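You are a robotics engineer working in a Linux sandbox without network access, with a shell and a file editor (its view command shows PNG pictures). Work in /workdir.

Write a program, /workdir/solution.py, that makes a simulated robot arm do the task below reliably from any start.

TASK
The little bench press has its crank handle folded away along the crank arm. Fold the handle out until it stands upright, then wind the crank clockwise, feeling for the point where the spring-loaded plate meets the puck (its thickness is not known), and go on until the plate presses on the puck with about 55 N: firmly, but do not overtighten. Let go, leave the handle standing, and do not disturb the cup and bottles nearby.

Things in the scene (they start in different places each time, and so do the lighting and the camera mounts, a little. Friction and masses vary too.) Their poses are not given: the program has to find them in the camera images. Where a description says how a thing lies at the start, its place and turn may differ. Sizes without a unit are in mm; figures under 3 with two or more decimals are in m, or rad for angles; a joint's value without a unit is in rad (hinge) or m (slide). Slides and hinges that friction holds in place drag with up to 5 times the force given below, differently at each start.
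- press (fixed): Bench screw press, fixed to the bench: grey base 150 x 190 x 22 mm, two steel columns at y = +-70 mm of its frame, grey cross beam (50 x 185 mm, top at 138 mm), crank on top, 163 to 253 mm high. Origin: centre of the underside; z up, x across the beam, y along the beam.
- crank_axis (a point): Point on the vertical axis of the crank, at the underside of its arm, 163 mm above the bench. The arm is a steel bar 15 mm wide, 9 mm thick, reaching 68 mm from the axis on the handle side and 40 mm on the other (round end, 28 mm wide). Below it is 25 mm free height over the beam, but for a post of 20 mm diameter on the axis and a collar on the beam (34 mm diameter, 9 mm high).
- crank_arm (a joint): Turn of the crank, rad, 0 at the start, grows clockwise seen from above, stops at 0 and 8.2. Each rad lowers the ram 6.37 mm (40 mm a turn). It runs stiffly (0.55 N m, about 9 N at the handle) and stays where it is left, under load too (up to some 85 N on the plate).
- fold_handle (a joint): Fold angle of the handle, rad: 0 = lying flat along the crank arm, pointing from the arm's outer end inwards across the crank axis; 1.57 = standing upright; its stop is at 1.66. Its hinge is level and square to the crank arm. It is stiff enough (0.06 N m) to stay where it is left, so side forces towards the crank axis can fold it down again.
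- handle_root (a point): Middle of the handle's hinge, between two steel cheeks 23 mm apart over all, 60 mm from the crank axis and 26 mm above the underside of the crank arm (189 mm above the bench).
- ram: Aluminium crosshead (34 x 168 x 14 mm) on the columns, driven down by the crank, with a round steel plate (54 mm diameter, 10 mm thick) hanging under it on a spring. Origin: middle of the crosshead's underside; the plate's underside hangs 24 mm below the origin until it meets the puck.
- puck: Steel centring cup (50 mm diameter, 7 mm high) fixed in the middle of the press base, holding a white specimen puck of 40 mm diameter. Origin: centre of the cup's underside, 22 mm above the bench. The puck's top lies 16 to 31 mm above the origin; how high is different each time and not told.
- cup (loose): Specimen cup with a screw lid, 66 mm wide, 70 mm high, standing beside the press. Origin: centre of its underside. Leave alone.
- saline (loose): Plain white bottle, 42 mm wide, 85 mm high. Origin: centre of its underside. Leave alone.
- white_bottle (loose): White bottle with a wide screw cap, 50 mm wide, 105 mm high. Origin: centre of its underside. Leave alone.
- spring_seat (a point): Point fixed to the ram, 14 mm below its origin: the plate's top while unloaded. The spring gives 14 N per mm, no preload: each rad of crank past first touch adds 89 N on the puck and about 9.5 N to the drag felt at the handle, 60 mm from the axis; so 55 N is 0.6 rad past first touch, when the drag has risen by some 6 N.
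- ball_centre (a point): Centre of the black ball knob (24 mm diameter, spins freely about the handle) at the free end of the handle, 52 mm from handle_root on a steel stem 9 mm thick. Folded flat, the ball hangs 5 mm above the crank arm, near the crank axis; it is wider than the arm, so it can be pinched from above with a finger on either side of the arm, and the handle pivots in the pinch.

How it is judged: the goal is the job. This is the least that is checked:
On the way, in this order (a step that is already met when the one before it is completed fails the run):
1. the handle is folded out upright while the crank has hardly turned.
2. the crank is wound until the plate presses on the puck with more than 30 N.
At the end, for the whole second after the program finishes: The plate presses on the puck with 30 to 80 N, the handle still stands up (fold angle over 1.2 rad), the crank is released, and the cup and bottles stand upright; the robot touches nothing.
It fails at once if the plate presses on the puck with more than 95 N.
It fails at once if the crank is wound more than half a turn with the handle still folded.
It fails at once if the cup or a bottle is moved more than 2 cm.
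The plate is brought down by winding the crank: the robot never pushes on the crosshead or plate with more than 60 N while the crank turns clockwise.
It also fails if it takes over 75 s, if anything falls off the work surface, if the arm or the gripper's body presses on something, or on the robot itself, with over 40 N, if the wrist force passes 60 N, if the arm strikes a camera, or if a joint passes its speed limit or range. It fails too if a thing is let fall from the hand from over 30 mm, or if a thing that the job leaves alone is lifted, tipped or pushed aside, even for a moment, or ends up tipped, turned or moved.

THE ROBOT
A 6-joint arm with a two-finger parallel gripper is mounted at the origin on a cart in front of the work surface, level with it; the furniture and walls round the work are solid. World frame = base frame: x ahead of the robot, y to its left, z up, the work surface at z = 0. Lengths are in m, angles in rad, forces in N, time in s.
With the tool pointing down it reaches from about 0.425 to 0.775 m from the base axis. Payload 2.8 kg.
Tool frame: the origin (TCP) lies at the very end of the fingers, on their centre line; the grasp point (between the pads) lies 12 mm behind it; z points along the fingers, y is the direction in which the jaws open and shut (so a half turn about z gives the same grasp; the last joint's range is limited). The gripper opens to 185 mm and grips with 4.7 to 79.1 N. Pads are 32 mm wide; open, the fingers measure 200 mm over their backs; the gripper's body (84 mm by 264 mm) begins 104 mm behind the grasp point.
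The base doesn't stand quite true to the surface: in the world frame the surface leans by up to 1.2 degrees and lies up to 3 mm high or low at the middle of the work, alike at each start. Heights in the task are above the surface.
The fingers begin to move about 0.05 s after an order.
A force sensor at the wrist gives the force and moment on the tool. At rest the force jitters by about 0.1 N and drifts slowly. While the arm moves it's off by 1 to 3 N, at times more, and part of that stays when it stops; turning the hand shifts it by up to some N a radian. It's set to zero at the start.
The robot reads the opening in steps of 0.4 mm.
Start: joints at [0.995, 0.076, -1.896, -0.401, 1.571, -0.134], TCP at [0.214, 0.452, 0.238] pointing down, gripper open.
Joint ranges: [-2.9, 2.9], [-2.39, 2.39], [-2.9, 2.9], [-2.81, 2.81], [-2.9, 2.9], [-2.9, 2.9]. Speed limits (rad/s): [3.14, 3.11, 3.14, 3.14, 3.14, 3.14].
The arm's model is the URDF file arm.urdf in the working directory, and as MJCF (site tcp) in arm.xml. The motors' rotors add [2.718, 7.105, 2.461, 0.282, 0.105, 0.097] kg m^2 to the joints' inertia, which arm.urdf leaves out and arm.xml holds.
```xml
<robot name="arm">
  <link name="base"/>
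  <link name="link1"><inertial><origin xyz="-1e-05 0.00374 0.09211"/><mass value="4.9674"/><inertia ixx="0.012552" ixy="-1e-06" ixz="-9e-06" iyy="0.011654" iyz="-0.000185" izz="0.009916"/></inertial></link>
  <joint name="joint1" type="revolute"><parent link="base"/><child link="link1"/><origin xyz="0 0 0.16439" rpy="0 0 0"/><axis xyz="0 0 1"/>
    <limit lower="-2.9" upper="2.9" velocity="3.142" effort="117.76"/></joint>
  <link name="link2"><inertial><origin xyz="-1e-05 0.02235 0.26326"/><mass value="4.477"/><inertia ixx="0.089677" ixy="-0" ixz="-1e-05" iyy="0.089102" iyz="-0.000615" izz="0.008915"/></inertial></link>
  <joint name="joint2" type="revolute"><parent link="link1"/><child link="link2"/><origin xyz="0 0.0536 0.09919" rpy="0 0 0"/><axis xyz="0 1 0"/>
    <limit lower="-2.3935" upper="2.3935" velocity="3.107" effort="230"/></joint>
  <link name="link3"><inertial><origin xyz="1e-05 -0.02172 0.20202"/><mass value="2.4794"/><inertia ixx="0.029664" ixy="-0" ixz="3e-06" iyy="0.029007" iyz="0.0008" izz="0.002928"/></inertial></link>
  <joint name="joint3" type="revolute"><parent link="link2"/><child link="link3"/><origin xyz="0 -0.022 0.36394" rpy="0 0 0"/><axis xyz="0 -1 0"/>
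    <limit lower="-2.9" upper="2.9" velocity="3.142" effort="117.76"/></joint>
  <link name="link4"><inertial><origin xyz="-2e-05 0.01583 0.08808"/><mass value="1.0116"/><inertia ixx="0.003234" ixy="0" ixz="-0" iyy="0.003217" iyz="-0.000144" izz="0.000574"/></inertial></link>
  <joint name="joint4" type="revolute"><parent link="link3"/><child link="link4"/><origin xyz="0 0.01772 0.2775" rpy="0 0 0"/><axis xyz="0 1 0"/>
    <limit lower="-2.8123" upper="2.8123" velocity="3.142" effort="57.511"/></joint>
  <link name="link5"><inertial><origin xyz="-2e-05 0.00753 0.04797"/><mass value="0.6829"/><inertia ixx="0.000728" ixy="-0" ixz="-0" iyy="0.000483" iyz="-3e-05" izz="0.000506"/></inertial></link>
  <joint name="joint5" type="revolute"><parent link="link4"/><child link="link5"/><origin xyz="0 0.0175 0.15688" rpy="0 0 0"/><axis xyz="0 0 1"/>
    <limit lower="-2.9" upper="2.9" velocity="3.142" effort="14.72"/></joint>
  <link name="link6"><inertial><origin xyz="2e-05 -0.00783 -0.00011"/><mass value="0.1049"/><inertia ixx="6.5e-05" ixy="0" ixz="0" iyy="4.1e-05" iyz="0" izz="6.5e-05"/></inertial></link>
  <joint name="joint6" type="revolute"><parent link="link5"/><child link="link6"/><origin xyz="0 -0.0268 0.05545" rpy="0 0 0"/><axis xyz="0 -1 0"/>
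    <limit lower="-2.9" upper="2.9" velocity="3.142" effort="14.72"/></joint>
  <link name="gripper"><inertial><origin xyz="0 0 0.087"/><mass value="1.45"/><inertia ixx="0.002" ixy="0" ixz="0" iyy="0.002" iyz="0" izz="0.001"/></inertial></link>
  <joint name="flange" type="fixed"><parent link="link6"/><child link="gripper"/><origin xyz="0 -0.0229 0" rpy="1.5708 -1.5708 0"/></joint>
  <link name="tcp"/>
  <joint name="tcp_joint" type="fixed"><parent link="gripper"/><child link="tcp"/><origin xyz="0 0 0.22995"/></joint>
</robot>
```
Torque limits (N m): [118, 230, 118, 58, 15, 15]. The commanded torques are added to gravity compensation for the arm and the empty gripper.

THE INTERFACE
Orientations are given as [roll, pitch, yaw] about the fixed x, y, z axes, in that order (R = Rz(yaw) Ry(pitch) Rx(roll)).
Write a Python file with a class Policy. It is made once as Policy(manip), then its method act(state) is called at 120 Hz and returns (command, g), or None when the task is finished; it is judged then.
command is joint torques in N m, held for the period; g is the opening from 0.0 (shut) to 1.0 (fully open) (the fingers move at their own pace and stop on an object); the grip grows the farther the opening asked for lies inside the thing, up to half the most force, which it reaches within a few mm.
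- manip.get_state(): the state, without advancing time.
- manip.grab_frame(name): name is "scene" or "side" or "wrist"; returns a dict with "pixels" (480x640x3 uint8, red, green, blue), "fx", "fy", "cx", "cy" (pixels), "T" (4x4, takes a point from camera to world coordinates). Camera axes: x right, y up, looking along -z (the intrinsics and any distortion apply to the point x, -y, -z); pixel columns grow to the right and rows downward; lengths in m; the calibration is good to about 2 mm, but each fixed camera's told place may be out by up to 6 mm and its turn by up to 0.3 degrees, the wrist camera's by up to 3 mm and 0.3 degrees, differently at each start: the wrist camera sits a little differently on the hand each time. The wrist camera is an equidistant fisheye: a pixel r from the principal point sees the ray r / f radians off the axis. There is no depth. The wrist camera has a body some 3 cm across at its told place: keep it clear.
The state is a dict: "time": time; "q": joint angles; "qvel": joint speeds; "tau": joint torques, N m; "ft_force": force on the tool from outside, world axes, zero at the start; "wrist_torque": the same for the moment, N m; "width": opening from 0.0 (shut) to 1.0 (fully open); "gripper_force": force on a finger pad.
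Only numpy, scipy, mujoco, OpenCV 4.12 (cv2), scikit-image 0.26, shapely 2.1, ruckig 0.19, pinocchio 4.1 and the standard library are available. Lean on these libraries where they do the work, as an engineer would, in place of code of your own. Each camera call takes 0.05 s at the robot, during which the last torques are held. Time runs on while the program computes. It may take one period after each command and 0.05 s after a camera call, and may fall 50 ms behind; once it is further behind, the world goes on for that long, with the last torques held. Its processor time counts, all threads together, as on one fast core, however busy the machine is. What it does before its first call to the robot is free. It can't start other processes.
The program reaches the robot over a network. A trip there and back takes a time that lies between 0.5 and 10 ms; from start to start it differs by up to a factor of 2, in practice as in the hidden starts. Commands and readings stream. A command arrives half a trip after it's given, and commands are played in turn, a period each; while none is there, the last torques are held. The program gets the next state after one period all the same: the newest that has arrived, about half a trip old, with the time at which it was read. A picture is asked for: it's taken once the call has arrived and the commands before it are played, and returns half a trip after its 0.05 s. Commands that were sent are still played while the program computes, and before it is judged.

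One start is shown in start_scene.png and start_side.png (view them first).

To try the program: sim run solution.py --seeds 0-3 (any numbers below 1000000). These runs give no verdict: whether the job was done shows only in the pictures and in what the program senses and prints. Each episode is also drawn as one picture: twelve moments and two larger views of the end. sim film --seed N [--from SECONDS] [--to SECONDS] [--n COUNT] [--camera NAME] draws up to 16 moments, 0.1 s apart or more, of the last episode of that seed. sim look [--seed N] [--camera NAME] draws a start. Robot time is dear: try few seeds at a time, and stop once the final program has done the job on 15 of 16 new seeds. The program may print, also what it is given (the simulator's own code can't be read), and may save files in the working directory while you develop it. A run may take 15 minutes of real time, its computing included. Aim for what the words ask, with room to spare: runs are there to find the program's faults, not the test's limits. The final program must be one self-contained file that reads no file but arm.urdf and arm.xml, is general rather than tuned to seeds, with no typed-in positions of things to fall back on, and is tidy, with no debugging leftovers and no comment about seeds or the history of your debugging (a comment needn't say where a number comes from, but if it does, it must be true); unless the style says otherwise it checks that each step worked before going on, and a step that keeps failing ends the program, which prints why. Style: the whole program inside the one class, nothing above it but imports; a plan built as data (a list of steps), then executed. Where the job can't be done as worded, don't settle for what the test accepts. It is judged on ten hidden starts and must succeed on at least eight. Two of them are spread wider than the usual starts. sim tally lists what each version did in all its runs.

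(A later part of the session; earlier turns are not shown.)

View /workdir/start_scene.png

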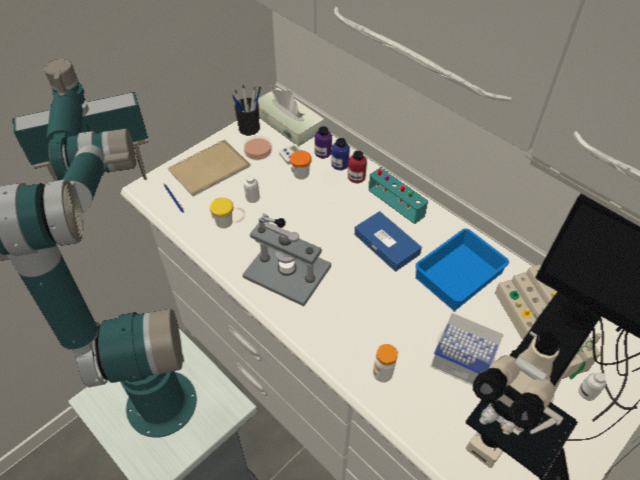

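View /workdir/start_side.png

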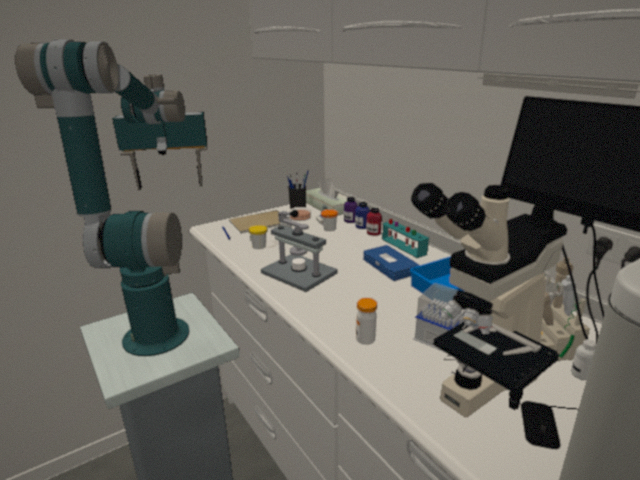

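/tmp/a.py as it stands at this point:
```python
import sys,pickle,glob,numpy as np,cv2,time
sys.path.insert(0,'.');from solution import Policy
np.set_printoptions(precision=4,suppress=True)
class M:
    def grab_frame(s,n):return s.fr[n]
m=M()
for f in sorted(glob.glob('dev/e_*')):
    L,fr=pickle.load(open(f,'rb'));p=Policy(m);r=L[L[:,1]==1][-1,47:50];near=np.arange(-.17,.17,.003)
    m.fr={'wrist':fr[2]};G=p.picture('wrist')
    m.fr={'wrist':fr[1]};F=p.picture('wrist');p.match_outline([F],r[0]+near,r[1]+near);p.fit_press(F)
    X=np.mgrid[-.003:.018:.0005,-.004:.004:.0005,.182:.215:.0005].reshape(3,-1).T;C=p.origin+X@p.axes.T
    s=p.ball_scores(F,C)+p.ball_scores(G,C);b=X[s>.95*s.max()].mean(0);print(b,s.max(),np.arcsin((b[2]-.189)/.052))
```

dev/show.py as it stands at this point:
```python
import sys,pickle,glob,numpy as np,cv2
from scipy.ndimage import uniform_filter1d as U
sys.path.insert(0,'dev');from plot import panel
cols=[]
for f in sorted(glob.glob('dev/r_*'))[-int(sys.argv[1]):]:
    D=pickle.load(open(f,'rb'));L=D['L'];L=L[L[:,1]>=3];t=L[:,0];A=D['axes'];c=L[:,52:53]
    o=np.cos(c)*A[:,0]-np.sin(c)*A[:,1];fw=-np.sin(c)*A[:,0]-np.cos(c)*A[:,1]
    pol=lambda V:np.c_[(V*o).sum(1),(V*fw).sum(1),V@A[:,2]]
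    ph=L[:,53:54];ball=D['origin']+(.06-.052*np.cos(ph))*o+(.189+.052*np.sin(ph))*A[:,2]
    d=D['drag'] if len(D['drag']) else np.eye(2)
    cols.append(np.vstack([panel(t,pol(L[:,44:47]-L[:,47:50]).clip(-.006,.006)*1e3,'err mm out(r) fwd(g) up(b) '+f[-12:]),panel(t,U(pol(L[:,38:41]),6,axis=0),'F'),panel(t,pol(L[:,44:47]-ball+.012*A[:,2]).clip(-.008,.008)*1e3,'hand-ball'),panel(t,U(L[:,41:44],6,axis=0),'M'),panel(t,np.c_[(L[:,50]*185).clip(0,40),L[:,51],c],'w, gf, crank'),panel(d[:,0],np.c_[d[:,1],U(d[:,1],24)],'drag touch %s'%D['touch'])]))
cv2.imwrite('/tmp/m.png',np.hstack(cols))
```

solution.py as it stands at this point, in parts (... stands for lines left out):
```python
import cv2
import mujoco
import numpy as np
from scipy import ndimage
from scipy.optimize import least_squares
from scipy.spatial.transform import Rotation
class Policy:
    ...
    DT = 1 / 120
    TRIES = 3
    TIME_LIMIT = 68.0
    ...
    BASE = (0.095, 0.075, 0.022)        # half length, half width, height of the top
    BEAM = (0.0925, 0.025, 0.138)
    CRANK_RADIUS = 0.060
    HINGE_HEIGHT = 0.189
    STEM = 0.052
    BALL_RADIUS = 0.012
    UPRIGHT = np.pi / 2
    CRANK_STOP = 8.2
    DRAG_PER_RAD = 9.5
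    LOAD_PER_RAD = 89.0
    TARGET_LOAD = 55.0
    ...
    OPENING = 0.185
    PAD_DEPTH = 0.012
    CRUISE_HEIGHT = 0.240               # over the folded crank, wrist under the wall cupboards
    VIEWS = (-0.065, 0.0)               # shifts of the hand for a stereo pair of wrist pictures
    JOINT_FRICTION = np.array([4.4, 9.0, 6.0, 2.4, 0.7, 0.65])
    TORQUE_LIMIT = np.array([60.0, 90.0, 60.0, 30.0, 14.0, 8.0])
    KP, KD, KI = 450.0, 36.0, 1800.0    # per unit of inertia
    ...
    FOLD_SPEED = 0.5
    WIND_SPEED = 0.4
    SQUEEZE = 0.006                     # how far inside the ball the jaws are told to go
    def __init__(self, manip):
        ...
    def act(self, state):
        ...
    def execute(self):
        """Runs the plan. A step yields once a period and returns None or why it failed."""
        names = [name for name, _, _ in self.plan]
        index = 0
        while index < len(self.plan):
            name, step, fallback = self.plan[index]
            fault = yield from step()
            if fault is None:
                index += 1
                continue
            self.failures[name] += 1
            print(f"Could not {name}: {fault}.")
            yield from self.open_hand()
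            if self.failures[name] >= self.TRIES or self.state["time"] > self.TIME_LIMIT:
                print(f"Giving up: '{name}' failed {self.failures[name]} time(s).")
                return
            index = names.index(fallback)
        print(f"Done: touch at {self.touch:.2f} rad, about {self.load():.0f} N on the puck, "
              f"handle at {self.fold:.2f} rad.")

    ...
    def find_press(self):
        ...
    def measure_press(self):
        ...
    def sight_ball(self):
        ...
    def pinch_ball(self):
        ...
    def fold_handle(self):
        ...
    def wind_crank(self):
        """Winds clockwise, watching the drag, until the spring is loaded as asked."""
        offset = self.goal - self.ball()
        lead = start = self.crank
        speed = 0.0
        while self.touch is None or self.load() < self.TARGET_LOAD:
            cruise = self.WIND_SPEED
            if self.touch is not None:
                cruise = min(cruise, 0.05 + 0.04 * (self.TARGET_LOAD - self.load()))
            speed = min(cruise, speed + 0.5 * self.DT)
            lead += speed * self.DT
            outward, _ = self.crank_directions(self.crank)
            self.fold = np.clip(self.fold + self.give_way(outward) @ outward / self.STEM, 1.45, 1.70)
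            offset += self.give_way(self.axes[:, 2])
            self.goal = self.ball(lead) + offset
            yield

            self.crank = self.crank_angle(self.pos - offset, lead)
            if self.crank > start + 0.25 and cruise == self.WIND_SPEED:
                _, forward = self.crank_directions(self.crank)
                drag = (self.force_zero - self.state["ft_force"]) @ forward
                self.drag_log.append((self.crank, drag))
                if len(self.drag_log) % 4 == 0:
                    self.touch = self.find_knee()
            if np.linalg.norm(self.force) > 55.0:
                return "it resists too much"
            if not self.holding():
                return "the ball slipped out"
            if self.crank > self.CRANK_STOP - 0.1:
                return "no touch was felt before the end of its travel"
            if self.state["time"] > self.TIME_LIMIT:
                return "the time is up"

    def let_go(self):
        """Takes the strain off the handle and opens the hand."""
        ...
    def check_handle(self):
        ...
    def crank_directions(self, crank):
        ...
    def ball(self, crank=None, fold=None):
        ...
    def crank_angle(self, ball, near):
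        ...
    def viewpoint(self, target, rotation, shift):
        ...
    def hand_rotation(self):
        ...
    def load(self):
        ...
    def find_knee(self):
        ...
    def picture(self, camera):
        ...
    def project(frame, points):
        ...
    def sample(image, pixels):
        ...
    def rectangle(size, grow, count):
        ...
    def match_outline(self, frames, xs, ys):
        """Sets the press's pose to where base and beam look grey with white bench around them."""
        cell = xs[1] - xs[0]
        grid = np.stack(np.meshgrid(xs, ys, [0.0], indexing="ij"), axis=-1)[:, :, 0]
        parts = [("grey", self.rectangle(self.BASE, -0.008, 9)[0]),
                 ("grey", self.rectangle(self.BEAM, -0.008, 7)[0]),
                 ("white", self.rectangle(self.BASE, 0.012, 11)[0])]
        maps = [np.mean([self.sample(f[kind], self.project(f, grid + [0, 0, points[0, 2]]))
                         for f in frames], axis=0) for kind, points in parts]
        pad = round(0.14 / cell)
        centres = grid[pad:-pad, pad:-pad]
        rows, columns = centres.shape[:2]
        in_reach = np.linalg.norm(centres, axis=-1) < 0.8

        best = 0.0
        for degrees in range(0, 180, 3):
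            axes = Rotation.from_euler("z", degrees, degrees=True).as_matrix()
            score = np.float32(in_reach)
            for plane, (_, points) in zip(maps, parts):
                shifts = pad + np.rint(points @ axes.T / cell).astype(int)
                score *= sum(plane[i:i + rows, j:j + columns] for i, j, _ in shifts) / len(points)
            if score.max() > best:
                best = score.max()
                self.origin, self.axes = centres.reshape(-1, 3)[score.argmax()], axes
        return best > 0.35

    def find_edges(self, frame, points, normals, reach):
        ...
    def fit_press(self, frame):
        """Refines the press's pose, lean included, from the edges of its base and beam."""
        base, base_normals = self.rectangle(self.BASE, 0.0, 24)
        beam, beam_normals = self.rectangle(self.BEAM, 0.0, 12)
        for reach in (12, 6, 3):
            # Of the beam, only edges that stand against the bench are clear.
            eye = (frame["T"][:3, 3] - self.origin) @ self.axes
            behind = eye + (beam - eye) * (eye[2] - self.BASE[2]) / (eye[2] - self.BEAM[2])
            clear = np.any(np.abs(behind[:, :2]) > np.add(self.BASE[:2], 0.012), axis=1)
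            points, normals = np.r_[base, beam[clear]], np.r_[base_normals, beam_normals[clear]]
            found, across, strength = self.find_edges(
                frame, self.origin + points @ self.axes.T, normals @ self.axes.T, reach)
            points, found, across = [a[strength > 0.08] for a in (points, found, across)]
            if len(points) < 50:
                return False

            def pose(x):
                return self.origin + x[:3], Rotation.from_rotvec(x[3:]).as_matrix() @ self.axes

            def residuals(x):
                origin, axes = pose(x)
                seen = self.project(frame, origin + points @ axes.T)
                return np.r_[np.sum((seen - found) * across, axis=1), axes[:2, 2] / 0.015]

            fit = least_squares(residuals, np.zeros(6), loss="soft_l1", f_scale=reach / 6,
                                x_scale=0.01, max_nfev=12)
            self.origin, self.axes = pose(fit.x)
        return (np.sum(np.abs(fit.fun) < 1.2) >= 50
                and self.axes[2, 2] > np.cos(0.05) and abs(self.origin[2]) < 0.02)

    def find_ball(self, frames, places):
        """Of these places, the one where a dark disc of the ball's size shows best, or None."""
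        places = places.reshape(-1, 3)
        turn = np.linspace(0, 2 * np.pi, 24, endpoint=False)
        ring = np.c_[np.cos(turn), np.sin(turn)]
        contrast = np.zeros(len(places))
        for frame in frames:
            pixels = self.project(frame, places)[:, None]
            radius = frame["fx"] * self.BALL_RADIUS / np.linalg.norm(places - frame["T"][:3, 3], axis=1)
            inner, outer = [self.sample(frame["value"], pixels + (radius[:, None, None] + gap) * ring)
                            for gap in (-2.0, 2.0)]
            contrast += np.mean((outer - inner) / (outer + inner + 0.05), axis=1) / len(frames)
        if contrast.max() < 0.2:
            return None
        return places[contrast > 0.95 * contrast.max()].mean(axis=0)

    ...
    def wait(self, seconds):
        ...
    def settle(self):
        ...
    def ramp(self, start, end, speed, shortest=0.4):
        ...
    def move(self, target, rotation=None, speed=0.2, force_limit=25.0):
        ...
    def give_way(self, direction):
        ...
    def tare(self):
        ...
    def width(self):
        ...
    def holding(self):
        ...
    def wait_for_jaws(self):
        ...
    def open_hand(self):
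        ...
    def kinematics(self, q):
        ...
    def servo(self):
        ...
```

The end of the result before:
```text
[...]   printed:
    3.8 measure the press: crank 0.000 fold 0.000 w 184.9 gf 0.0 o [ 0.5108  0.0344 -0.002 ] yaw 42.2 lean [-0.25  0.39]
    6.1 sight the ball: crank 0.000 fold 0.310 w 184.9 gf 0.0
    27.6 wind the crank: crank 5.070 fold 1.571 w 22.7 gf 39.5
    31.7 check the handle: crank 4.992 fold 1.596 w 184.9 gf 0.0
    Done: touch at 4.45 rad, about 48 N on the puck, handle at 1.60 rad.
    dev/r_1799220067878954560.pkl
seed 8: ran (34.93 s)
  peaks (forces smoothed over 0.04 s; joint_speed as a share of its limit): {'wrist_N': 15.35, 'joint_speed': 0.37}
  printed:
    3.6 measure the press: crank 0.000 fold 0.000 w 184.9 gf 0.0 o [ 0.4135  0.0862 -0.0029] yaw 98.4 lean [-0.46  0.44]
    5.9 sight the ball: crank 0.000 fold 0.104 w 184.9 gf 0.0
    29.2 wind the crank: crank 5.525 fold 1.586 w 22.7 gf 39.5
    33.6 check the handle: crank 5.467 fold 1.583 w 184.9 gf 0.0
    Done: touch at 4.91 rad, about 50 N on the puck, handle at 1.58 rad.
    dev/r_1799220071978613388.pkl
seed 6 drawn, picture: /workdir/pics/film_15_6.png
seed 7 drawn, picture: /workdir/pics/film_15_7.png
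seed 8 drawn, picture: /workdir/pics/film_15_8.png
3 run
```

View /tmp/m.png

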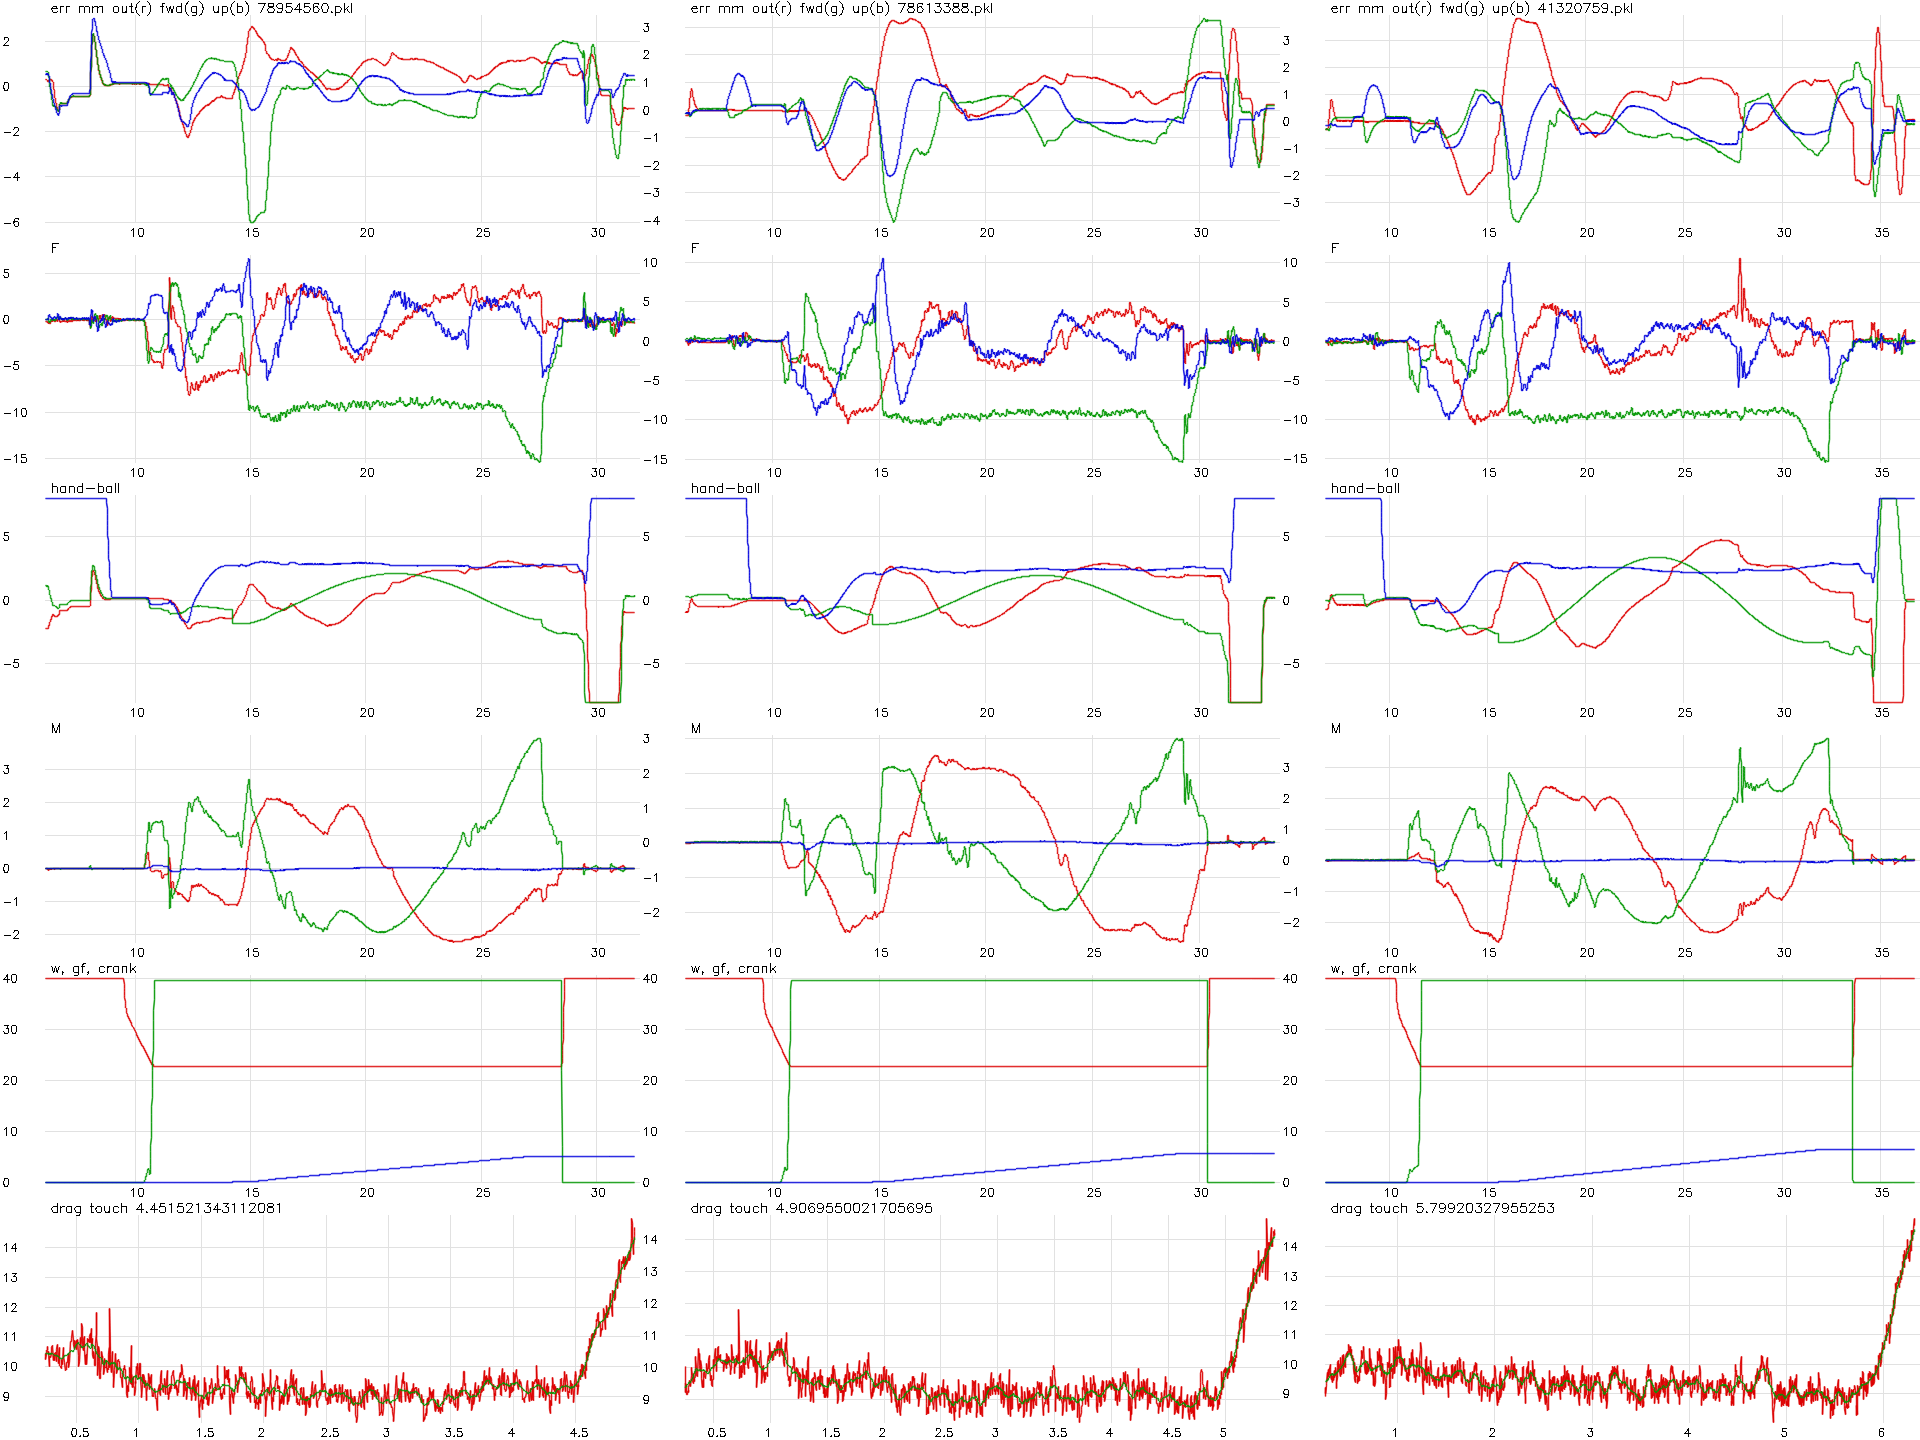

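```bash
cd /workdir; cat > /tmp/ed.py <<'E'
s=open('solution.py').read()
def rep(a,b):
    global s
    assert a in s,a
    s=s.replace(a,b)
rep('''        print(f"Done: touch at {self.touch:.2f} rad, about {self.load():.0f} N on the puck, "
              f"handle at {self.fold:.2f} rad.")''','''        print(f"Done: the handle stands at {self.fold:.2f} rad.")''')
rep('''                return "the time is up"
''','''                return "the time is up"
        print(f"First touch at {self.touch:.2f} rad; wound on to about {self.load():.0f} N, "
              f"with {-self.force @ self.crank_directions(self.crank)[1]:.1f} N of drag.")
''')
open('solution.py','w').write(s)
E
python /tmp/ed.py; cat solution.py dev/tail.py > dev/inject.py; cat >> dev/inject.py <<'E'

_Q=Policy
class Policy(_Q):
    done=set()
    def act(s,st):
        if s.tag==4 and s.fold>0.8 and 4 not in s.done: s.done=s.done|{4}; s.opening=0.04
        if s.tag==5 and s.crank>2.3 and 5 not in s.done: s.done=s.done|{5}; s.opening=0.04
        return super().act(st)
    def let_go(s):
        yield from s.wait(.15)
        s.picture('wrist')
        r=yield from super().let_go()
        yield from s.wait(.3)
        s.picture('wrist')
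        yield from s.wait(3)
        s.picture('wrist')
        return r
E
sim run dev/inject.py --seeds 7-7; cat > /tmp/a.py <<'E'
import sys,pickle,glob,numpy as np,cv2
sys.path.insert(0,'.');from solution import Policy
from scipy import ndimage
D=pickle.load(open(sorted(glob.glob('dev/r_*'))[-1],'rb'));ims=[]
g=np.mgrid[-.09:.09:.0003,-.09:.09:.0003];P=D['origin']+np.stack([g[0],g[1],0*g[0]+.172],-1)@D['axes'].T
for F in D['F'][-5:-2]:
    u=Policy.project(F,P).astype('f4');im=cv2.remap(F['pixels'],u[...,0],u[...,1],2);im=(im*1.4).clip(0,255).astype('u1').copy()
    for da in(-.1,0,.1):
        a=D['crank']+da;cv2.line(im,(int(300+300*np.sin(a)),int(300-300*np.cos(a))),(int(300-300*np.sin(a)),int(300+300*np.cos(a))),(255,0,0),1)
    ims.append(im)
cv2.imwrite('/tmp/m.png',np.hstack(ims)[...,::-1])
E
python /tmp/a.py
```

View /tmp/m.png

```text
seed 7: ran (54.52 s)
  peaks (forces smoothed over 0.04 s; joint_speed as a share of its limit): {'wrist_N': 15.48, 'joint_speed': 0.34}
  printed:
    3.8 measure the press: crank 0.000 fold 0.000 w 184.9 gf 0.0 o [ 0.5108  0.0344 -0.002 ] yaw 42.2 lean [-0.25  0.39]
    6.1 sight the ball: crank 0.000 fold 0.310 w 184.9 gf 0.0
    Could not fold the handle out: the ball slipped out.
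    15.7 sight the ball: crank 0.000 fold 0.826 w 184.9 gf 0.0
    28.7 wind the crank: crank 2.336 fold 1.554 w 24.2 gf 1.2
    Could not wind the crank: the ball slipped out.
    31.9 sight the ball: crank 2.346 fold 1.576 w 184.9 gf 0.0
    First touch at 4.42 rad; wound on to about 55 N, with 15.4 N of drag.
    45.5 wind the crank: crank 5.042 fold 1.564 w 22.7 gf 39.5
    53.2 check the handle: crank 5.026 fold 1.595 w 184.9 gf 0.0
    Done: the handle stands at 1.59 rad.
    dev/r_1799220231017304776.pkl
seed 7 drawn, picture: /workdir/pics/film_16_7.png
1 run
```

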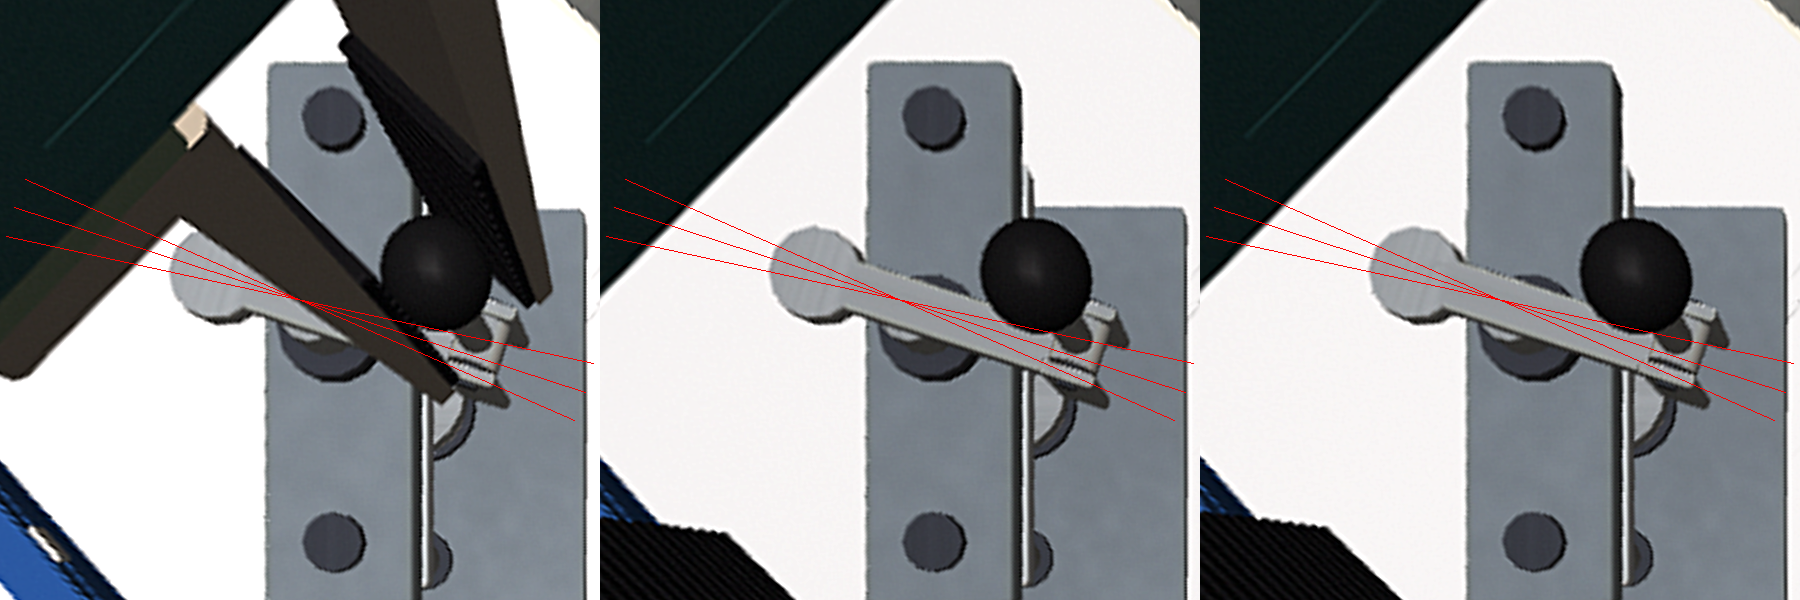

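```bash
cd /workdir; cat > dev/margins.py <<'E'
import sys,pickle,glob,numpy as np,cv2
src=open('solution.py').read().replace("        return best > 0.35","        self.score=best\n        return best > 0.35").replace("        if contrast.max() < 0.2:","        self.c=contrast.max()\n        if contrast.max() < 0.2:").replace("        return (np.sum(np.abs(fit.fun) < 1.2)","        self.good=np.sum(np.abs(fit.fun) < 1.2)\n        return (np.sum(np.abs(fit.fun) < 1.2)")
exec(src)
class M:
    def grab_frame(s,n):return s.f
m=M()
def pic(p,f,n):m.f=f;return p.picture(n)
for f in sorted(glob.glob('dev/r_*')):
    D=pickle.load(open(f,'rb'));F=D['F'];p=Policy(m)
    fr=[pic(p,F[0],'scene'),pic(p,F[1],'side'),pic(p,F[2],'wrist')]
    p.match_outline(fr[:2],np.arange(.25,.9,.005),np.arange(-.6,.6,.005));s1=p.score;r=p.origin;near=np.arange(-.17,.17,.003)
    p.match_outline(fr[2:],r[0]+near,r[1]+near);s2=p.score;p.fit_press(fr[2])
    P=p.origin+p.rectangle(p.BASE,-.012,9)[0]@p.axes.T
    print(f[-12:],'%.2f %.2f'%(s1,s2),p.good,'base value',[round(float(np.median(p.sample(x['value'],p.project(x,P)))),2) for x in fr])
E
python dev/margins.py; cat solution.py
```

```text
77897278.pkl 0.77 0.80 100 base value [0.62, 0.69, 0.6]
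59260992.pkl 0.64 0.81 98 base value [0.57, 0.71, 0.58]
85770478.pkl 0.75 0.81 102 base value [0.7, 0.76, 0.64]
65113839.pkl 0.77 0.82 100 base value [0.58, 0.64, 0.55]
40628893.pkl 0.66 0.80 100 base value [0.6, 0.71, 0.62]
78954560.pkl 0.82 0.80 98 base value [0.63, 0.68, 0.55]
78613388.pkl 0.73 0.78 102 base value [0.62, 0.63, 0.57]
41320759.pkl 0.74 0.78 100 base value [0.63, 0.69, 0.57]
17304776.pkl 0.82 0.80 98 base value [0.63, 0.68, 0.55]
import cv2
import mujoco
import numpy as np
from scipy import ndimage
from scipy.optimize import least_squares
from scipy.spatial.transform import Rotation


class Policy:
    """Folds out the handle of the bench press and winds the plate onto the puck.

    The hand pinches the ball knob from above and carries it, without turning, along the
    fold arc and then round the crank circle. First touch shows as a knee in the drag.

    The press frame used here has its origin under the crank axis, z up, and x along the
    beam towards the handle's hinge. Units are m, rad, N and s.
    """

    DT = 1 / 120
    TRIES = 3
    TIME_LIMIT = 68.0

    # The press.
    BASE = (0.095, 0.075, 0.022)        # half length, half width, height of the top
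    BEAM = (0.0925, 0.025, 0.138)
    CRANK_RADIUS = 0.060
    HINGE_HEIGHT = 0.189
    STEM = 0.052
    BALL_RADIUS = 0.012
    UPRIGHT = np.pi / 2
    CRANK_STOP = 8.2
    DRAG_PER_RAD = 9.5
    LOAD_PER_RAD = 89.0
    TARGET_LOAD = 55.0

    # The robot.
    OPENING = 0.185
    PAD_DEPTH = 0.012
    CRUISE_HEIGHT = 0.240               # over the folded crank, wrist under the wall cupboards
    VIEWS = (-0.065, 0.0)               # shifts of the hand for a stereo pair of wrist pictures
    JOINT_FRICTION = np.array([4.4, 9.0, 6.0, 2.4, 0.7, 0.65])
    TORQUE_LIMIT = np.array([60.0, 90.0, 60.0, 30.0, 14.0, 8.0])
    KP, KD, KI = 450.0, 36.0, 1800.0    # per unit of inertia

    # The motions.
    FOLD_SPEED = 0.5
    WIND_SPEED = 0.4
    SQUEEZE = 0.006                     # how far inside the ball the jaws are told to go

    def __init__(self, manip):
        self.manip = manip
        self.model = mujoco.MjModel.from_xml_path("arm.xml")
        self.data = mujoco.MjData(self.model)

        # Each step: its name, its routine, and the step to go back to if it fails.
        self.plan = [
            ("find the press", self.find_press, "find the press"),
            ("measure the press", self.measure_press, "measure the press"),
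            ("sight the ball", self.sight_ball, "sight the ball"),
            ("pinch the ball", self.pinch_ball, "sight the ball"),
            ("fold the handle out", self.fold_handle, "sight the ball"),
            ("wind the crank", self.wind_crank, "sight the ball"),
            ("let go", self.let_go, "let go"),
            ("check the handle", self.check_handle, "sight the ball"),
        ]
        self.failures = {name: 0 for name, _, _ in self.plan}
        self.routine = self.execute()

        self.origin = self.axes = None  # pose of the press
        self.crank = self.fold = 0.0
        self.drag_log = []              # (crank angle, drag) while winding steadily
        self.touch = None               # crank angle at first touch

        self.opening = self.OPENING
        self.force_zero = np.zeros(3)
        self.force = np.zeros(3)
        self.q_ref = None
        self.qd_ref, self.qdd_ref, self.qd_slow, self.integral = np.zeros((4, 6))

    def act(self, state):
        self.state = state
        self.pos, rot, _ = self.kinematics(state["q"])
        self.force += 0.2 * (state["ft_force"] - self.force_zero - self.force)
        if self.q_ref is None:
            self.q_ref = np.array(state["q"])
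            self.goal, self.goal_rot = self.pos.copy(), rot
        try:
            next(self.routine)
        except StopIteration:
            return None
        return self.servo(), self.opening / self.OPENING

    def execute(self):
        """Runs the plan. A step yields once a period and returns None or why it failed."""
        names = [name for name, _, _ in self.plan]
        index = 0
        while index < len(self.plan):
            name, step, fallback = self.plan[index]
            fault = yield from step()
            if fault is None:
                index += 1
                continue
            self.failures[name] += 1
            print(f"Could not {name}: {fault}.")
            yield from self.open_hand()
            if self.failures[name] >= self.TRIES or self.state["time"] > self.TIME_LIMIT:
                print(f"Giving up: '{name}' failed {self.failures[name]} time(s).")
                return
            index = names.index(fallback)
        print(f"Done: the handle stands at {self.fold:.2f} rad.")

    # ------------------------------------------------------------------ steps

    def find_press(self):
        """Finds the press roughly in the two fixed cameras."""
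        yield from self.settle()
        frames = [self.picture("scene"), self.picture("side")]
        if not self.match_outline(frames, np.arange(0.25, 0.9, 0.005), np.arange(-0.6, 0.6, 0.005)):
            return "nothing in the pictures has its outline"

    def measure_press(self):
        """Goes over the press, fits its pose to a wrist picture and sees which end has the hinge."""
        rough, rough_axes, rotation = self.origin, self.axes, self.hand_rotation()
        shift = self.VIEWS[0] + 0.03 * self.failures["measure the press"]       # a new view each try
        if not (yield from self.move(self.viewpoint(rough, rotation, shift), rotation)):
            return "the hand met something on the way"
        yield from self.settle()
        frame = self.picture("wrist")
        near = np.arange(-0.17, 0.17, 0.003)
        if not (self.match_outline([frame], rough[0] + near, rough[1] + near) and self.fit_press(frame)):
            self.origin, self.axes = rough, rough_axes
            return "its edges do not fit the picture from above"
        places = np.mgrid[-0.024:0.024:0.001, -0.006:0.006:0.001, 0.0:0.03:0.01].reshape(3, -1).T
        ball = self.find_ball([frame], self.origin + (places + [0, 0, self.HINGE_HEIGHT]) @ self.axes.T)
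        if ball is None:
            return "the ball is not where a folded handle would have it"
        if (ball - self.origin) @ self.axes[:, 0] < 0:      # the folded ball lies on the hinge's side
            self.axes = self.axes * [-1, -1, 1]

    def sight_ball(self):
        """Finds the ball in two wrist pictures, and from it the angles of handle and crank."""
        frames = []
        for shift in self.VIEWS:
            if not (yield from self.move(self.viewpoint(self.ball(), self.goal_rot, shift))):
                return "the hand met something on the way"
            yield from self.settle()
            frames.append(self.picture("wrist"))

        wound = self.crank != 0.0
        turns = np.arange(-0.3, 0.3, 0.02) if wound else np.zeros(1)
        ball = self.find_ball(frames, self.ball(self.crank + turns[:, None], np.arange(0.0, 1.7, 0.02)))
        if ball is not None:
            nearby = np.mgrid[-3:3.1:0.5, -3:3.1:0.5, -9:9.1:1.0].reshape(3, -1).T / 1000
            ball = self.find_ball(frames, ball + nearby)
        if ball is None:
            return "it is not in view"
        if wound:
            self.crank = self.crank_angle(ball, self.crank)
        outward, _ = self.crank_directions(self.crank)
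        arm = ball - self.origin
        self.fold = np.arctan2(arm @ self.axes[:, 2] - self.HINGE_HEIGHT, self.CRANK_RADIUS - arm @ outward)

    def pinch_ball(self):
        """Straddles the ball and closes gently, giving way to the jaw that touches first."""
        rotation = self.hand_rotation()
        spot = self.ball() + self.PAD_DEPTH * rotation[:, 2]
        yield from self.move(np.r_[spot[:2], self.goal[2]], rotation)
        self.opening = 0.044
        yield from self.wait_for_jaws()
        yield from self.tare()
        if not (yield from self.move(spot, speed=0.05, force_limit=12.0)):
            yield from self.move(self.goal + [0, 0, 0.015])
            return "the fingers met something on the way down"
        yield from self.tare()
        self.opening = 0.034
        shut = 2 * self.BALL_RADIUS - self.SQUEEZE
        for _ in self.wait(2.0):
            self.opening = max(shut, self.opening - 0.009 * self.DT)
            self.goal = self.goal + self.give_way(rotation[:, 1])
            yield
        if not self.holding():
            return f"the jaws closed to {1000 * self.width():.0f} mm"

    def fold_handle(self):
        """Carries the ball along the hinge's arc until the handle stands upright."""
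        gripped_at = self.goal - self.ball()
        offset = gripped_at.copy()
        outward, forward = self.crank_directions(self.crank)
        for self.fold in self.ramp(self.fold, self.UPRIGHT, self.FOLD_SPEED):
            along_stem = np.sin(self.fold) * self.axes[:, 2] - np.cos(self.fold) * outward
            offset += self.give_way(along_stem) + self.give_way(forward)
            self.goal = self.ball() + offset
            yield
            if np.linalg.norm(self.force) > 30.0:
                return "it resists too much"
            if not self.holding():
                return "the ball slipped out"
        yield from self.wait(0.3)
        if np.linalg.norm(self.pos - self.ball() - gripped_at) > 0.008:
            return "the hand did not reach the top of the arc"

    def wind_crank(self):
        """Winds clockwise, watching the drag, until the spring is loaded as asked."""
        offset = self.goal - self.ball()
        lead = start = self.crank
        speed = 0.0
        while self.touch is None or self.load() < self.TARGET_LOAD:
            cruise = self.WIND_SPEED
            if self.touch is not None:
                cruise = min(cruise, 0.05 + 0.04 * (self.TARGET_LOAD - self.load()))
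            speed = min(cruise, speed + 0.5 * self.DT)
            lead += speed * self.DT
            outward, _ = self.crank_directions(self.crank)
            self.fold = np.clip(self.fold + self.give_way(outward) @ outward / self.STEM, 1.45, 1.70)
            offset += self.give_way(self.axes[:, 2])
            self.goal = self.ball(lead) + offset
            yield

            self.crank = self.crank_angle(self.pos - offset, lead)
            if self.crank > start + 0.25 and cruise == self.WIND_SPEED:
                _, forward = self.crank_directions(self.crank)
                drag = (self.force_zero - self.state["ft_force"]) @ forward
                self.drag_log.append((self.crank, drag))
                if len(self.drag_log) % 4 == 0:
                    self.touch = self.find_knee()
            if np.linalg.norm(self.force) > 55.0:
                return "it resists too much"
            if not self.holding():
                return "the ball slipped out"
            if self.crank > self.CRANK_STOP - 0.1:
                return "no touch was felt before the end of its travel"
            if self.state["time"] > self.TIME_LIMIT:
                return "the time is up"
        print(f"First touch at {self.touch:.2f} rad; wound on to about {self.load():.0f} N, "
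              f"with {-self.force @ self.crank_directions(self.crank)[1]:.1f} N of drag.")

    def let_go(self):
        """Takes the strain off the handle and opens the hand."""
        yield from self.open_hand()
        if self.width() < 0.08 or np.linalg.norm(self.force) > 6.0:
            return "the hand is not free"

    def check_handle(self):
        """Looks whether the handle still stands."""
        fault = yield from self.sight_ball()
        if fault is None and self.fold < 1.35:
            return f"it has folded back to {self.fold:.2f} rad"
        return fault

    # ------------------------------------------------------------------ the press

    def crank_directions(self, crank):
        """Unit vectors out along the crank arm and clockwise across it."""
        c, s = np.cos(crank)[..., None], np.sin(crank)[..., None]
        x, y, _ = self.axes.T
        return c * x - s * y, -s * x - c * y

    def ball(self, crank=None, fold=None):
        """Centre of the ball, at the present angles unless others (or arrays of them) are given."""
        outward, _ = self.crank_directions(self.crank if crank is None else crank)
        fold = np.asarray(self.fold if fold is None else fold)[..., None]
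        return (self.origin + (self.CRANK_RADIUS - self.STEM * np.cos(fold)) * outward
                + (self.HINGE_HEIGHT + self.STEM * np.sin(fold)) * self.axes[:, 2])

    def crank_angle(self, ball, near):
        """The crank angle that goes with this place of the ball, in the same turn as near."""
        outward, forward = self.crank_directions(near)
        return near + np.arctan2((ball - self.origin) @ forward, (ball - self.origin) @ outward)

    def viewpoint(self, target, rotation, shift):
        """Place for the hand over a target, shifted towards the side that carries the camera."""
        return np.r_[(target + shift * rotation[:, 0])[:2], self.CRUISE_HEIGHT]

    def hand_rotation(self):
        """Hand down, jaws along the hinge. Of the two ways round, this takes the one that keeps
        the last joint well inside its range, with some preference for the way the hand is now."""
        outward, _ = self.crank_directions(self.crank)
        preferred = 1.5 * self.origin / np.linalg.norm(self.origin) + self.goal_rot[:, 0]
        if outward @ preferred < 0:
            outward = -outward
        down = -self.axes[:, 2]
        return np.column_stack([outward, np.cross(down, outward), down])

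    def load(self):
        return self.LOAD_PER_RAD * (self.crank - self.touch)

    def find_knee(self):
        """Crank angle from which the drag has been rising at the spring's rate, or None."""
        angle, drag = np.array(self.drag_log[-720:]).T
        knees = np.arange(angle[0] + 0.4, angle[-1], 0.01)[-120:]
        if len(knees) == 0:
            return None
        rest = drag - self.DRAG_PER_RAD * np.maximum(angle - knees[:, None], 0)
        knee = knees[rest.var(axis=1).argmin()]
        return knee if angle[-1] - knee > 0.3 else None

    # ------------------------------------------------------------------ vision

    def picture(self, camera):
        """A camera frame with its brightness, relative to the white bench, and colour masks."""
        frame = dict(self.manip.grab_frame(camera), fisheye=camera == "wrist")
        rgb = cv2.GaussianBlur(frame["pixels"].astype(np.float32), (0, 0), 0.7)
        rgb /= np.percentile(rgb[::4, ::4].reshape(-1, 3), 90, axis=0)
        red, green, blue = cv2.split(rgb)
        value = cv2.max(cv2.max(red, green), blue)
        plain = cv2.min(cv2.min(red, green), blue) > 0.7 * value
        frame.update(value=value, grey=np.float32(plain & (value > 0.2) & (value < 0.78)),
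                     white=np.float32(plain & (value >= 0.78)))
        return frame

    @staticmethod
    def project(frame, points):
        """Pixel (column, row) of world points."""
        local = (points - frame["T"][:3, 3]) @ frame["T"][:3, :3] * [1, -1, -1]
        side, depth = local[..., :2], local[..., 2:]
        if frame["fisheye"]:
            radius = np.linalg.norm(side, axis=-1, keepdims=True) + 1e-12
            side = side / radius * np.arctan2(radius, depth)
        else:
            side = side / depth
        return side * [frame["fx"], frame["fy"]] + [frame["cx"], frame["cy"]]

    @staticmethod
    def sample(image, pixels):
        return ndimage.map_coordinates(image, [pixels[..., 1], pixels[..., 0]], order=1)

    @staticmethod
    def rectangle(size, grow, count):
        """Points on a level rectangle (its corners left out) and their outward normals."""
        a, b, z = size[0] + grow, size[1] + grow, size[2]
        t, one = np.linspace(-0.85, 0.85, count), np.ones(count)
        points = np.c_[np.r_[t, t, one, -one] * a, np.r_[one, -one, t, t] * b, np.tile(z * one, 4)]
        return points, np.repeat([[0, 1, 0], [0, -1, 0], [1, 0, 0], [-1, 0, 0]], count, axis=0)

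    def match_outline(self, frames, xs, ys):
        """Sets the press's pose to where base and beam look grey with white bench around them."""
        cell = xs[1] - xs[0]
        grid = np.stack(np.meshgrid(xs, ys, [0.0], indexing="ij"), axis=-1)[:, :, 0]
        parts = [("grey", self.rectangle(self.BASE, -0.008, 9)[0]),
                 ("grey", self.rectangle(self.BEAM, -0.008, 7)[0]),
                 ("white", self.rectangle(self.BASE, 0.012, 11)[0])]
        maps = [np.mean([self.sample(f[kind], self.project(f, grid + [0, 0, points[0, 2]]))
                         for f in frames], axis=0) for kind, points in parts]
        pad = round(0.14 / cell)
        centres = grid[pad:-pad, pad:-pad]
        rows, columns = centres.shape[:2]
        in_reach = np.linalg.norm(centres, axis=-1) < 0.8

        best = 0.0
        for degrees in range(0, 180, 3):
            axes = Rotation.from_euler("z", degrees, degrees=True).as_matrix()
            score = np.float32(in_reach)
            for plane, (_, points) in zip(maps, parts):
                shifts = pad + np.rint(points @ axes.T / cell).astype(int)
                score *= sum(plane[i:i + rows, j:j + columns] for i, j, _ in shifts) / len(points)
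            if score.max() > best:
                best = score.max()
                self.origin, self.axes = centres.reshape(-1, 3)[score.argmax()], axes
        return best > 0.35

    def find_edges(self, frame, points, normals, reach):
        """Looks along each normal for a step from dark to bright, within reach pixels.

        Returns the pixels found, the normals in the picture, and the steps' strength.
        """
        pixels = self.project(frame, points)
        across = self.project(frame, points + 1e-3 * normals) - pixels
        across /= np.linalg.norm(across, axis=1, keepdims=True)
        steps = np.arange(-reach, reach + 0.1, 0.25)
        profile = self.sample(frame["value"], pixels[:, None] + steps[:, None] * across[:, None])
        slope = 4 * ndimage.gaussian_filter1d(profile, 2.5, axis=1, order=1, mode="nearest")
        return pixels + steps[slope.argmax(axis=1), None] * across, across, slope.max(axis=1)

    def fit_press(self, frame):
        """Refines the press's pose, lean included, from the edges of its base and beam."""
        base, base_normals = self.rectangle(self.BASE, 0.0, 24)
        beam, beam_normals = self.rectangle(self.BEAM, 0.0, 12)
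        for reach in (12, 6, 3):
            # Of the beam, only edges that stand against the bench are clear.
            eye = (frame["T"][:3, 3] - self.origin) @ self.axes
            behind = eye + (beam - eye) * (eye[2] - self.BASE[2]) / (eye[2] - self.BEAM[2])
            clear = np.any(np.abs(behind[:, :2]) > np.add(self.BASE[:2], 0.012), axis=1)
            points, normals = np.r_[base, beam[clear]], np.r_[base_normals, beam_normals[clear]]
            found, across, strength = self.find_edges(
                frame, self.origin + points @ self.axes.T, normals @ self.axes.T, reach)
            points, found, across = [a[strength > 0.08] for a in (points, found, across)]
            if len(points) < 50:
                return False

            def pose(x):
                return self.origin + x[:3], Rotation.from_rotvec(x[3:]).as_matrix() @ self.axes

            def residuals(x):
                origin, axes = pose(x)
                seen = self.project(frame, origin + points @ axes.T)
                return np.r_[np.sum((seen - found) * across, axis=1), axes[:2, 2] / 0.015]

            fit = least_squares(residuals, np.zeros(6), loss="soft_l1", f_scale=reach / 6,
                                x_scale=0.01, max_nfev=12)
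            self.origin, self.axes = pose(fit.x)
        return (np.sum(np.abs(fit.fun) < 1.2) >= 50
                and self.axes[2, 2] > np.cos(0.05) and abs(self.origin[2]) < 0.02)

    def find_ball(self, frames, places):
        """Of these places, the one where a dark disc of the ball's size shows best, or None."""
        places = places.reshape(-1, 3)
        turn = np.linspace(0, 2 * np.pi, 24, endpoint=False)
        ring = np.c_[np.cos(turn), np.sin(turn)]
        contrast = np.zeros(len(places))
        for frame in frames:
            pixels = self.project(frame, places)[:, None]
            radius = frame["fx"] * self.BALL_RADIUS / np.linalg.norm(places - frame["T"][:3, 3], axis=1)
            inner, outer = [self.sample(frame["value"], pixels + (radius[:, None, None] + gap) * ring)
                            for gap in (-2.0, 2.0)]
            contrast += np.mean((outer - inner) / (outer + inner + 0.05), axis=1) / len(frames)
        if contrast.max() < 0.2:
            return None
        return places[contrast > 0.95 * contrast.max()].mean(axis=0)

    # ------------------------------------------------------------------ motion

    def wait(self, seconds):
        for _ in range(round(seconds / self.DT)):
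            yield

    def settle(self):
        """Comes to rest and drops the integral, so the arm stays put while a picture is worked on."""
        yield from self.wait(0.4)
        self.integral = np.zeros(6)
        yield from self.wait(0.1)

    def ramp(self, start, end, speed, shortest=0.4):
        """One value a period on a smooth way from start to end at this mean speed."""
        count = round(max(abs(end - start) / speed, shortest) / self.DT)
        u = np.arange(1, count + 1) / count
        return start + (end - start) * u ** 2 * (3 - 2 * u)

    def move(self, target, rotation=None, speed=0.2, force_limit=25.0):
        """Moves in a straight line. Stops and returns False if the hand meets something."""
        start, start_rot = self.goal, self.goal_rot
        turn = np.zeros(3) if rotation is None else Rotation.from_matrix(rotation @ start_rot.T).as_rotvec()
        seconds = max(np.linalg.norm(target - start) / speed, np.linalg.norm(turn) / 0.7, 0.6)
        for s in self.ramp(0.0, 1.0, 1 / seconds):
            self.goal = start + s * (target - start)
            self.goal_rot = Rotation.from_rotvec(s * turn).as_matrix() @ start_rot
            yield
            if np.linalg.norm(self.force) > force_limit:
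                return False
        return True

    def give_way(self, direction):
        """This period's step along a direction that eases the force felt along it."""
        push = self.force @ direction
        return direction * np.clip(push - np.clip(push, -1.5, 1.5), -12.0, 12.0) * 0.0008 * self.DT

    def tare(self):
        yield from self.wait(0.15)
        readings = []
        for _ in self.wait(0.25):
            readings.append(self.state["ft_force"])
            yield
        self.force_zero = np.mean(readings, axis=0)

    def width(self):
        return self.state["width"] * self.OPENING

    def holding(self):
        return abs(self.width() - 2 * self.BALL_RADIUS) < 0.004 and self.state["gripper_force"] > 2.0

    def wait_for_jaws(self):
        for _ in self.wait(3.0):
            if abs(self.width() - self.opening) < 0.002:
                break
            yield

    def open_hand(self):
        """Eases off whatever the hand pushes against, then opens it."""
        for _ in self.wait(1.5):
            if np.linalg.norm(self.force) < 3.0:
                break
            self.goal = self.goal + sum(self.give_way(axis) for axis in np.eye(3))
            yield
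        self.opening = self.OPENING
        yield from self.wait_for_jaws()

    def kinematics(self, q):
        """Position, rotation and Jacobian of the tool."""
        self.data.qpos[:] = q
        mujoco.mj_kinematics(self.model, self.data)
        mujoco.mj_comPos(self.model, self.data)
        jac = np.zeros((6, 6))
        mujoco.mj_jacSite(self.model, self.data, jac[:3], jac[3:], 0)
        return self.data.site_xpos[0].copy(), self.data.site_xmat[0].reshape(3, 3).copy(), jac

    def servo(self):
        """Joint torques that follow the goal pose: PID with inertia and friction fed forward."""
        q = self.q_ref.copy()
        for _ in range(2):
            pos, rot, jac = self.kinematics(q)
            error = np.r_[self.goal - pos, Rotation.from_matrix(self.goal_rot @ rot.T).as_rotvec()]
            q += np.linalg.solve(jac, error)
        q = self.q_ref + np.clip(q - self.q_ref, -2.0 * self.DT, 2.0 * self.DT)
        qd = (q - self.q_ref) / self.DT
        self.qdd_ref += 0.3 * ((qd - self.qd_ref) / self.DT - self.qdd_ref)
        self.qd_slow += 0.3 * (qd - self.qd_slow)
        self.q_ref, self.qd_ref = q, qd

        inertia = np.zeros((6, 6))
        mujoco.mj_makeM(self.model, self.data)
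        mujoco.mj_fullM(self.model, self.data, inertia)
        error = q - 2 * self.DT * qd - self.state["q"]      # the readings lag the commands
        self.integral += self.KI * self.DT * inertia @ error
        self.integral = np.clip(self.integral, -0.7 * self.TORQUE_LIMIT, 0.7 * self.TORQUE_LIMIT)
        torque = (inertia @ (self.qdd_ref + self.KP * error + self.KD * (qd - self.state["qvel"]))
                  + self.integral + self.JOINT_FRICTION * np.tanh(self.qd_slow / 0.003))
        return np.clip(torque, -self.TORQUE_LIMIT, self.TORQUE_LIMIT)
```

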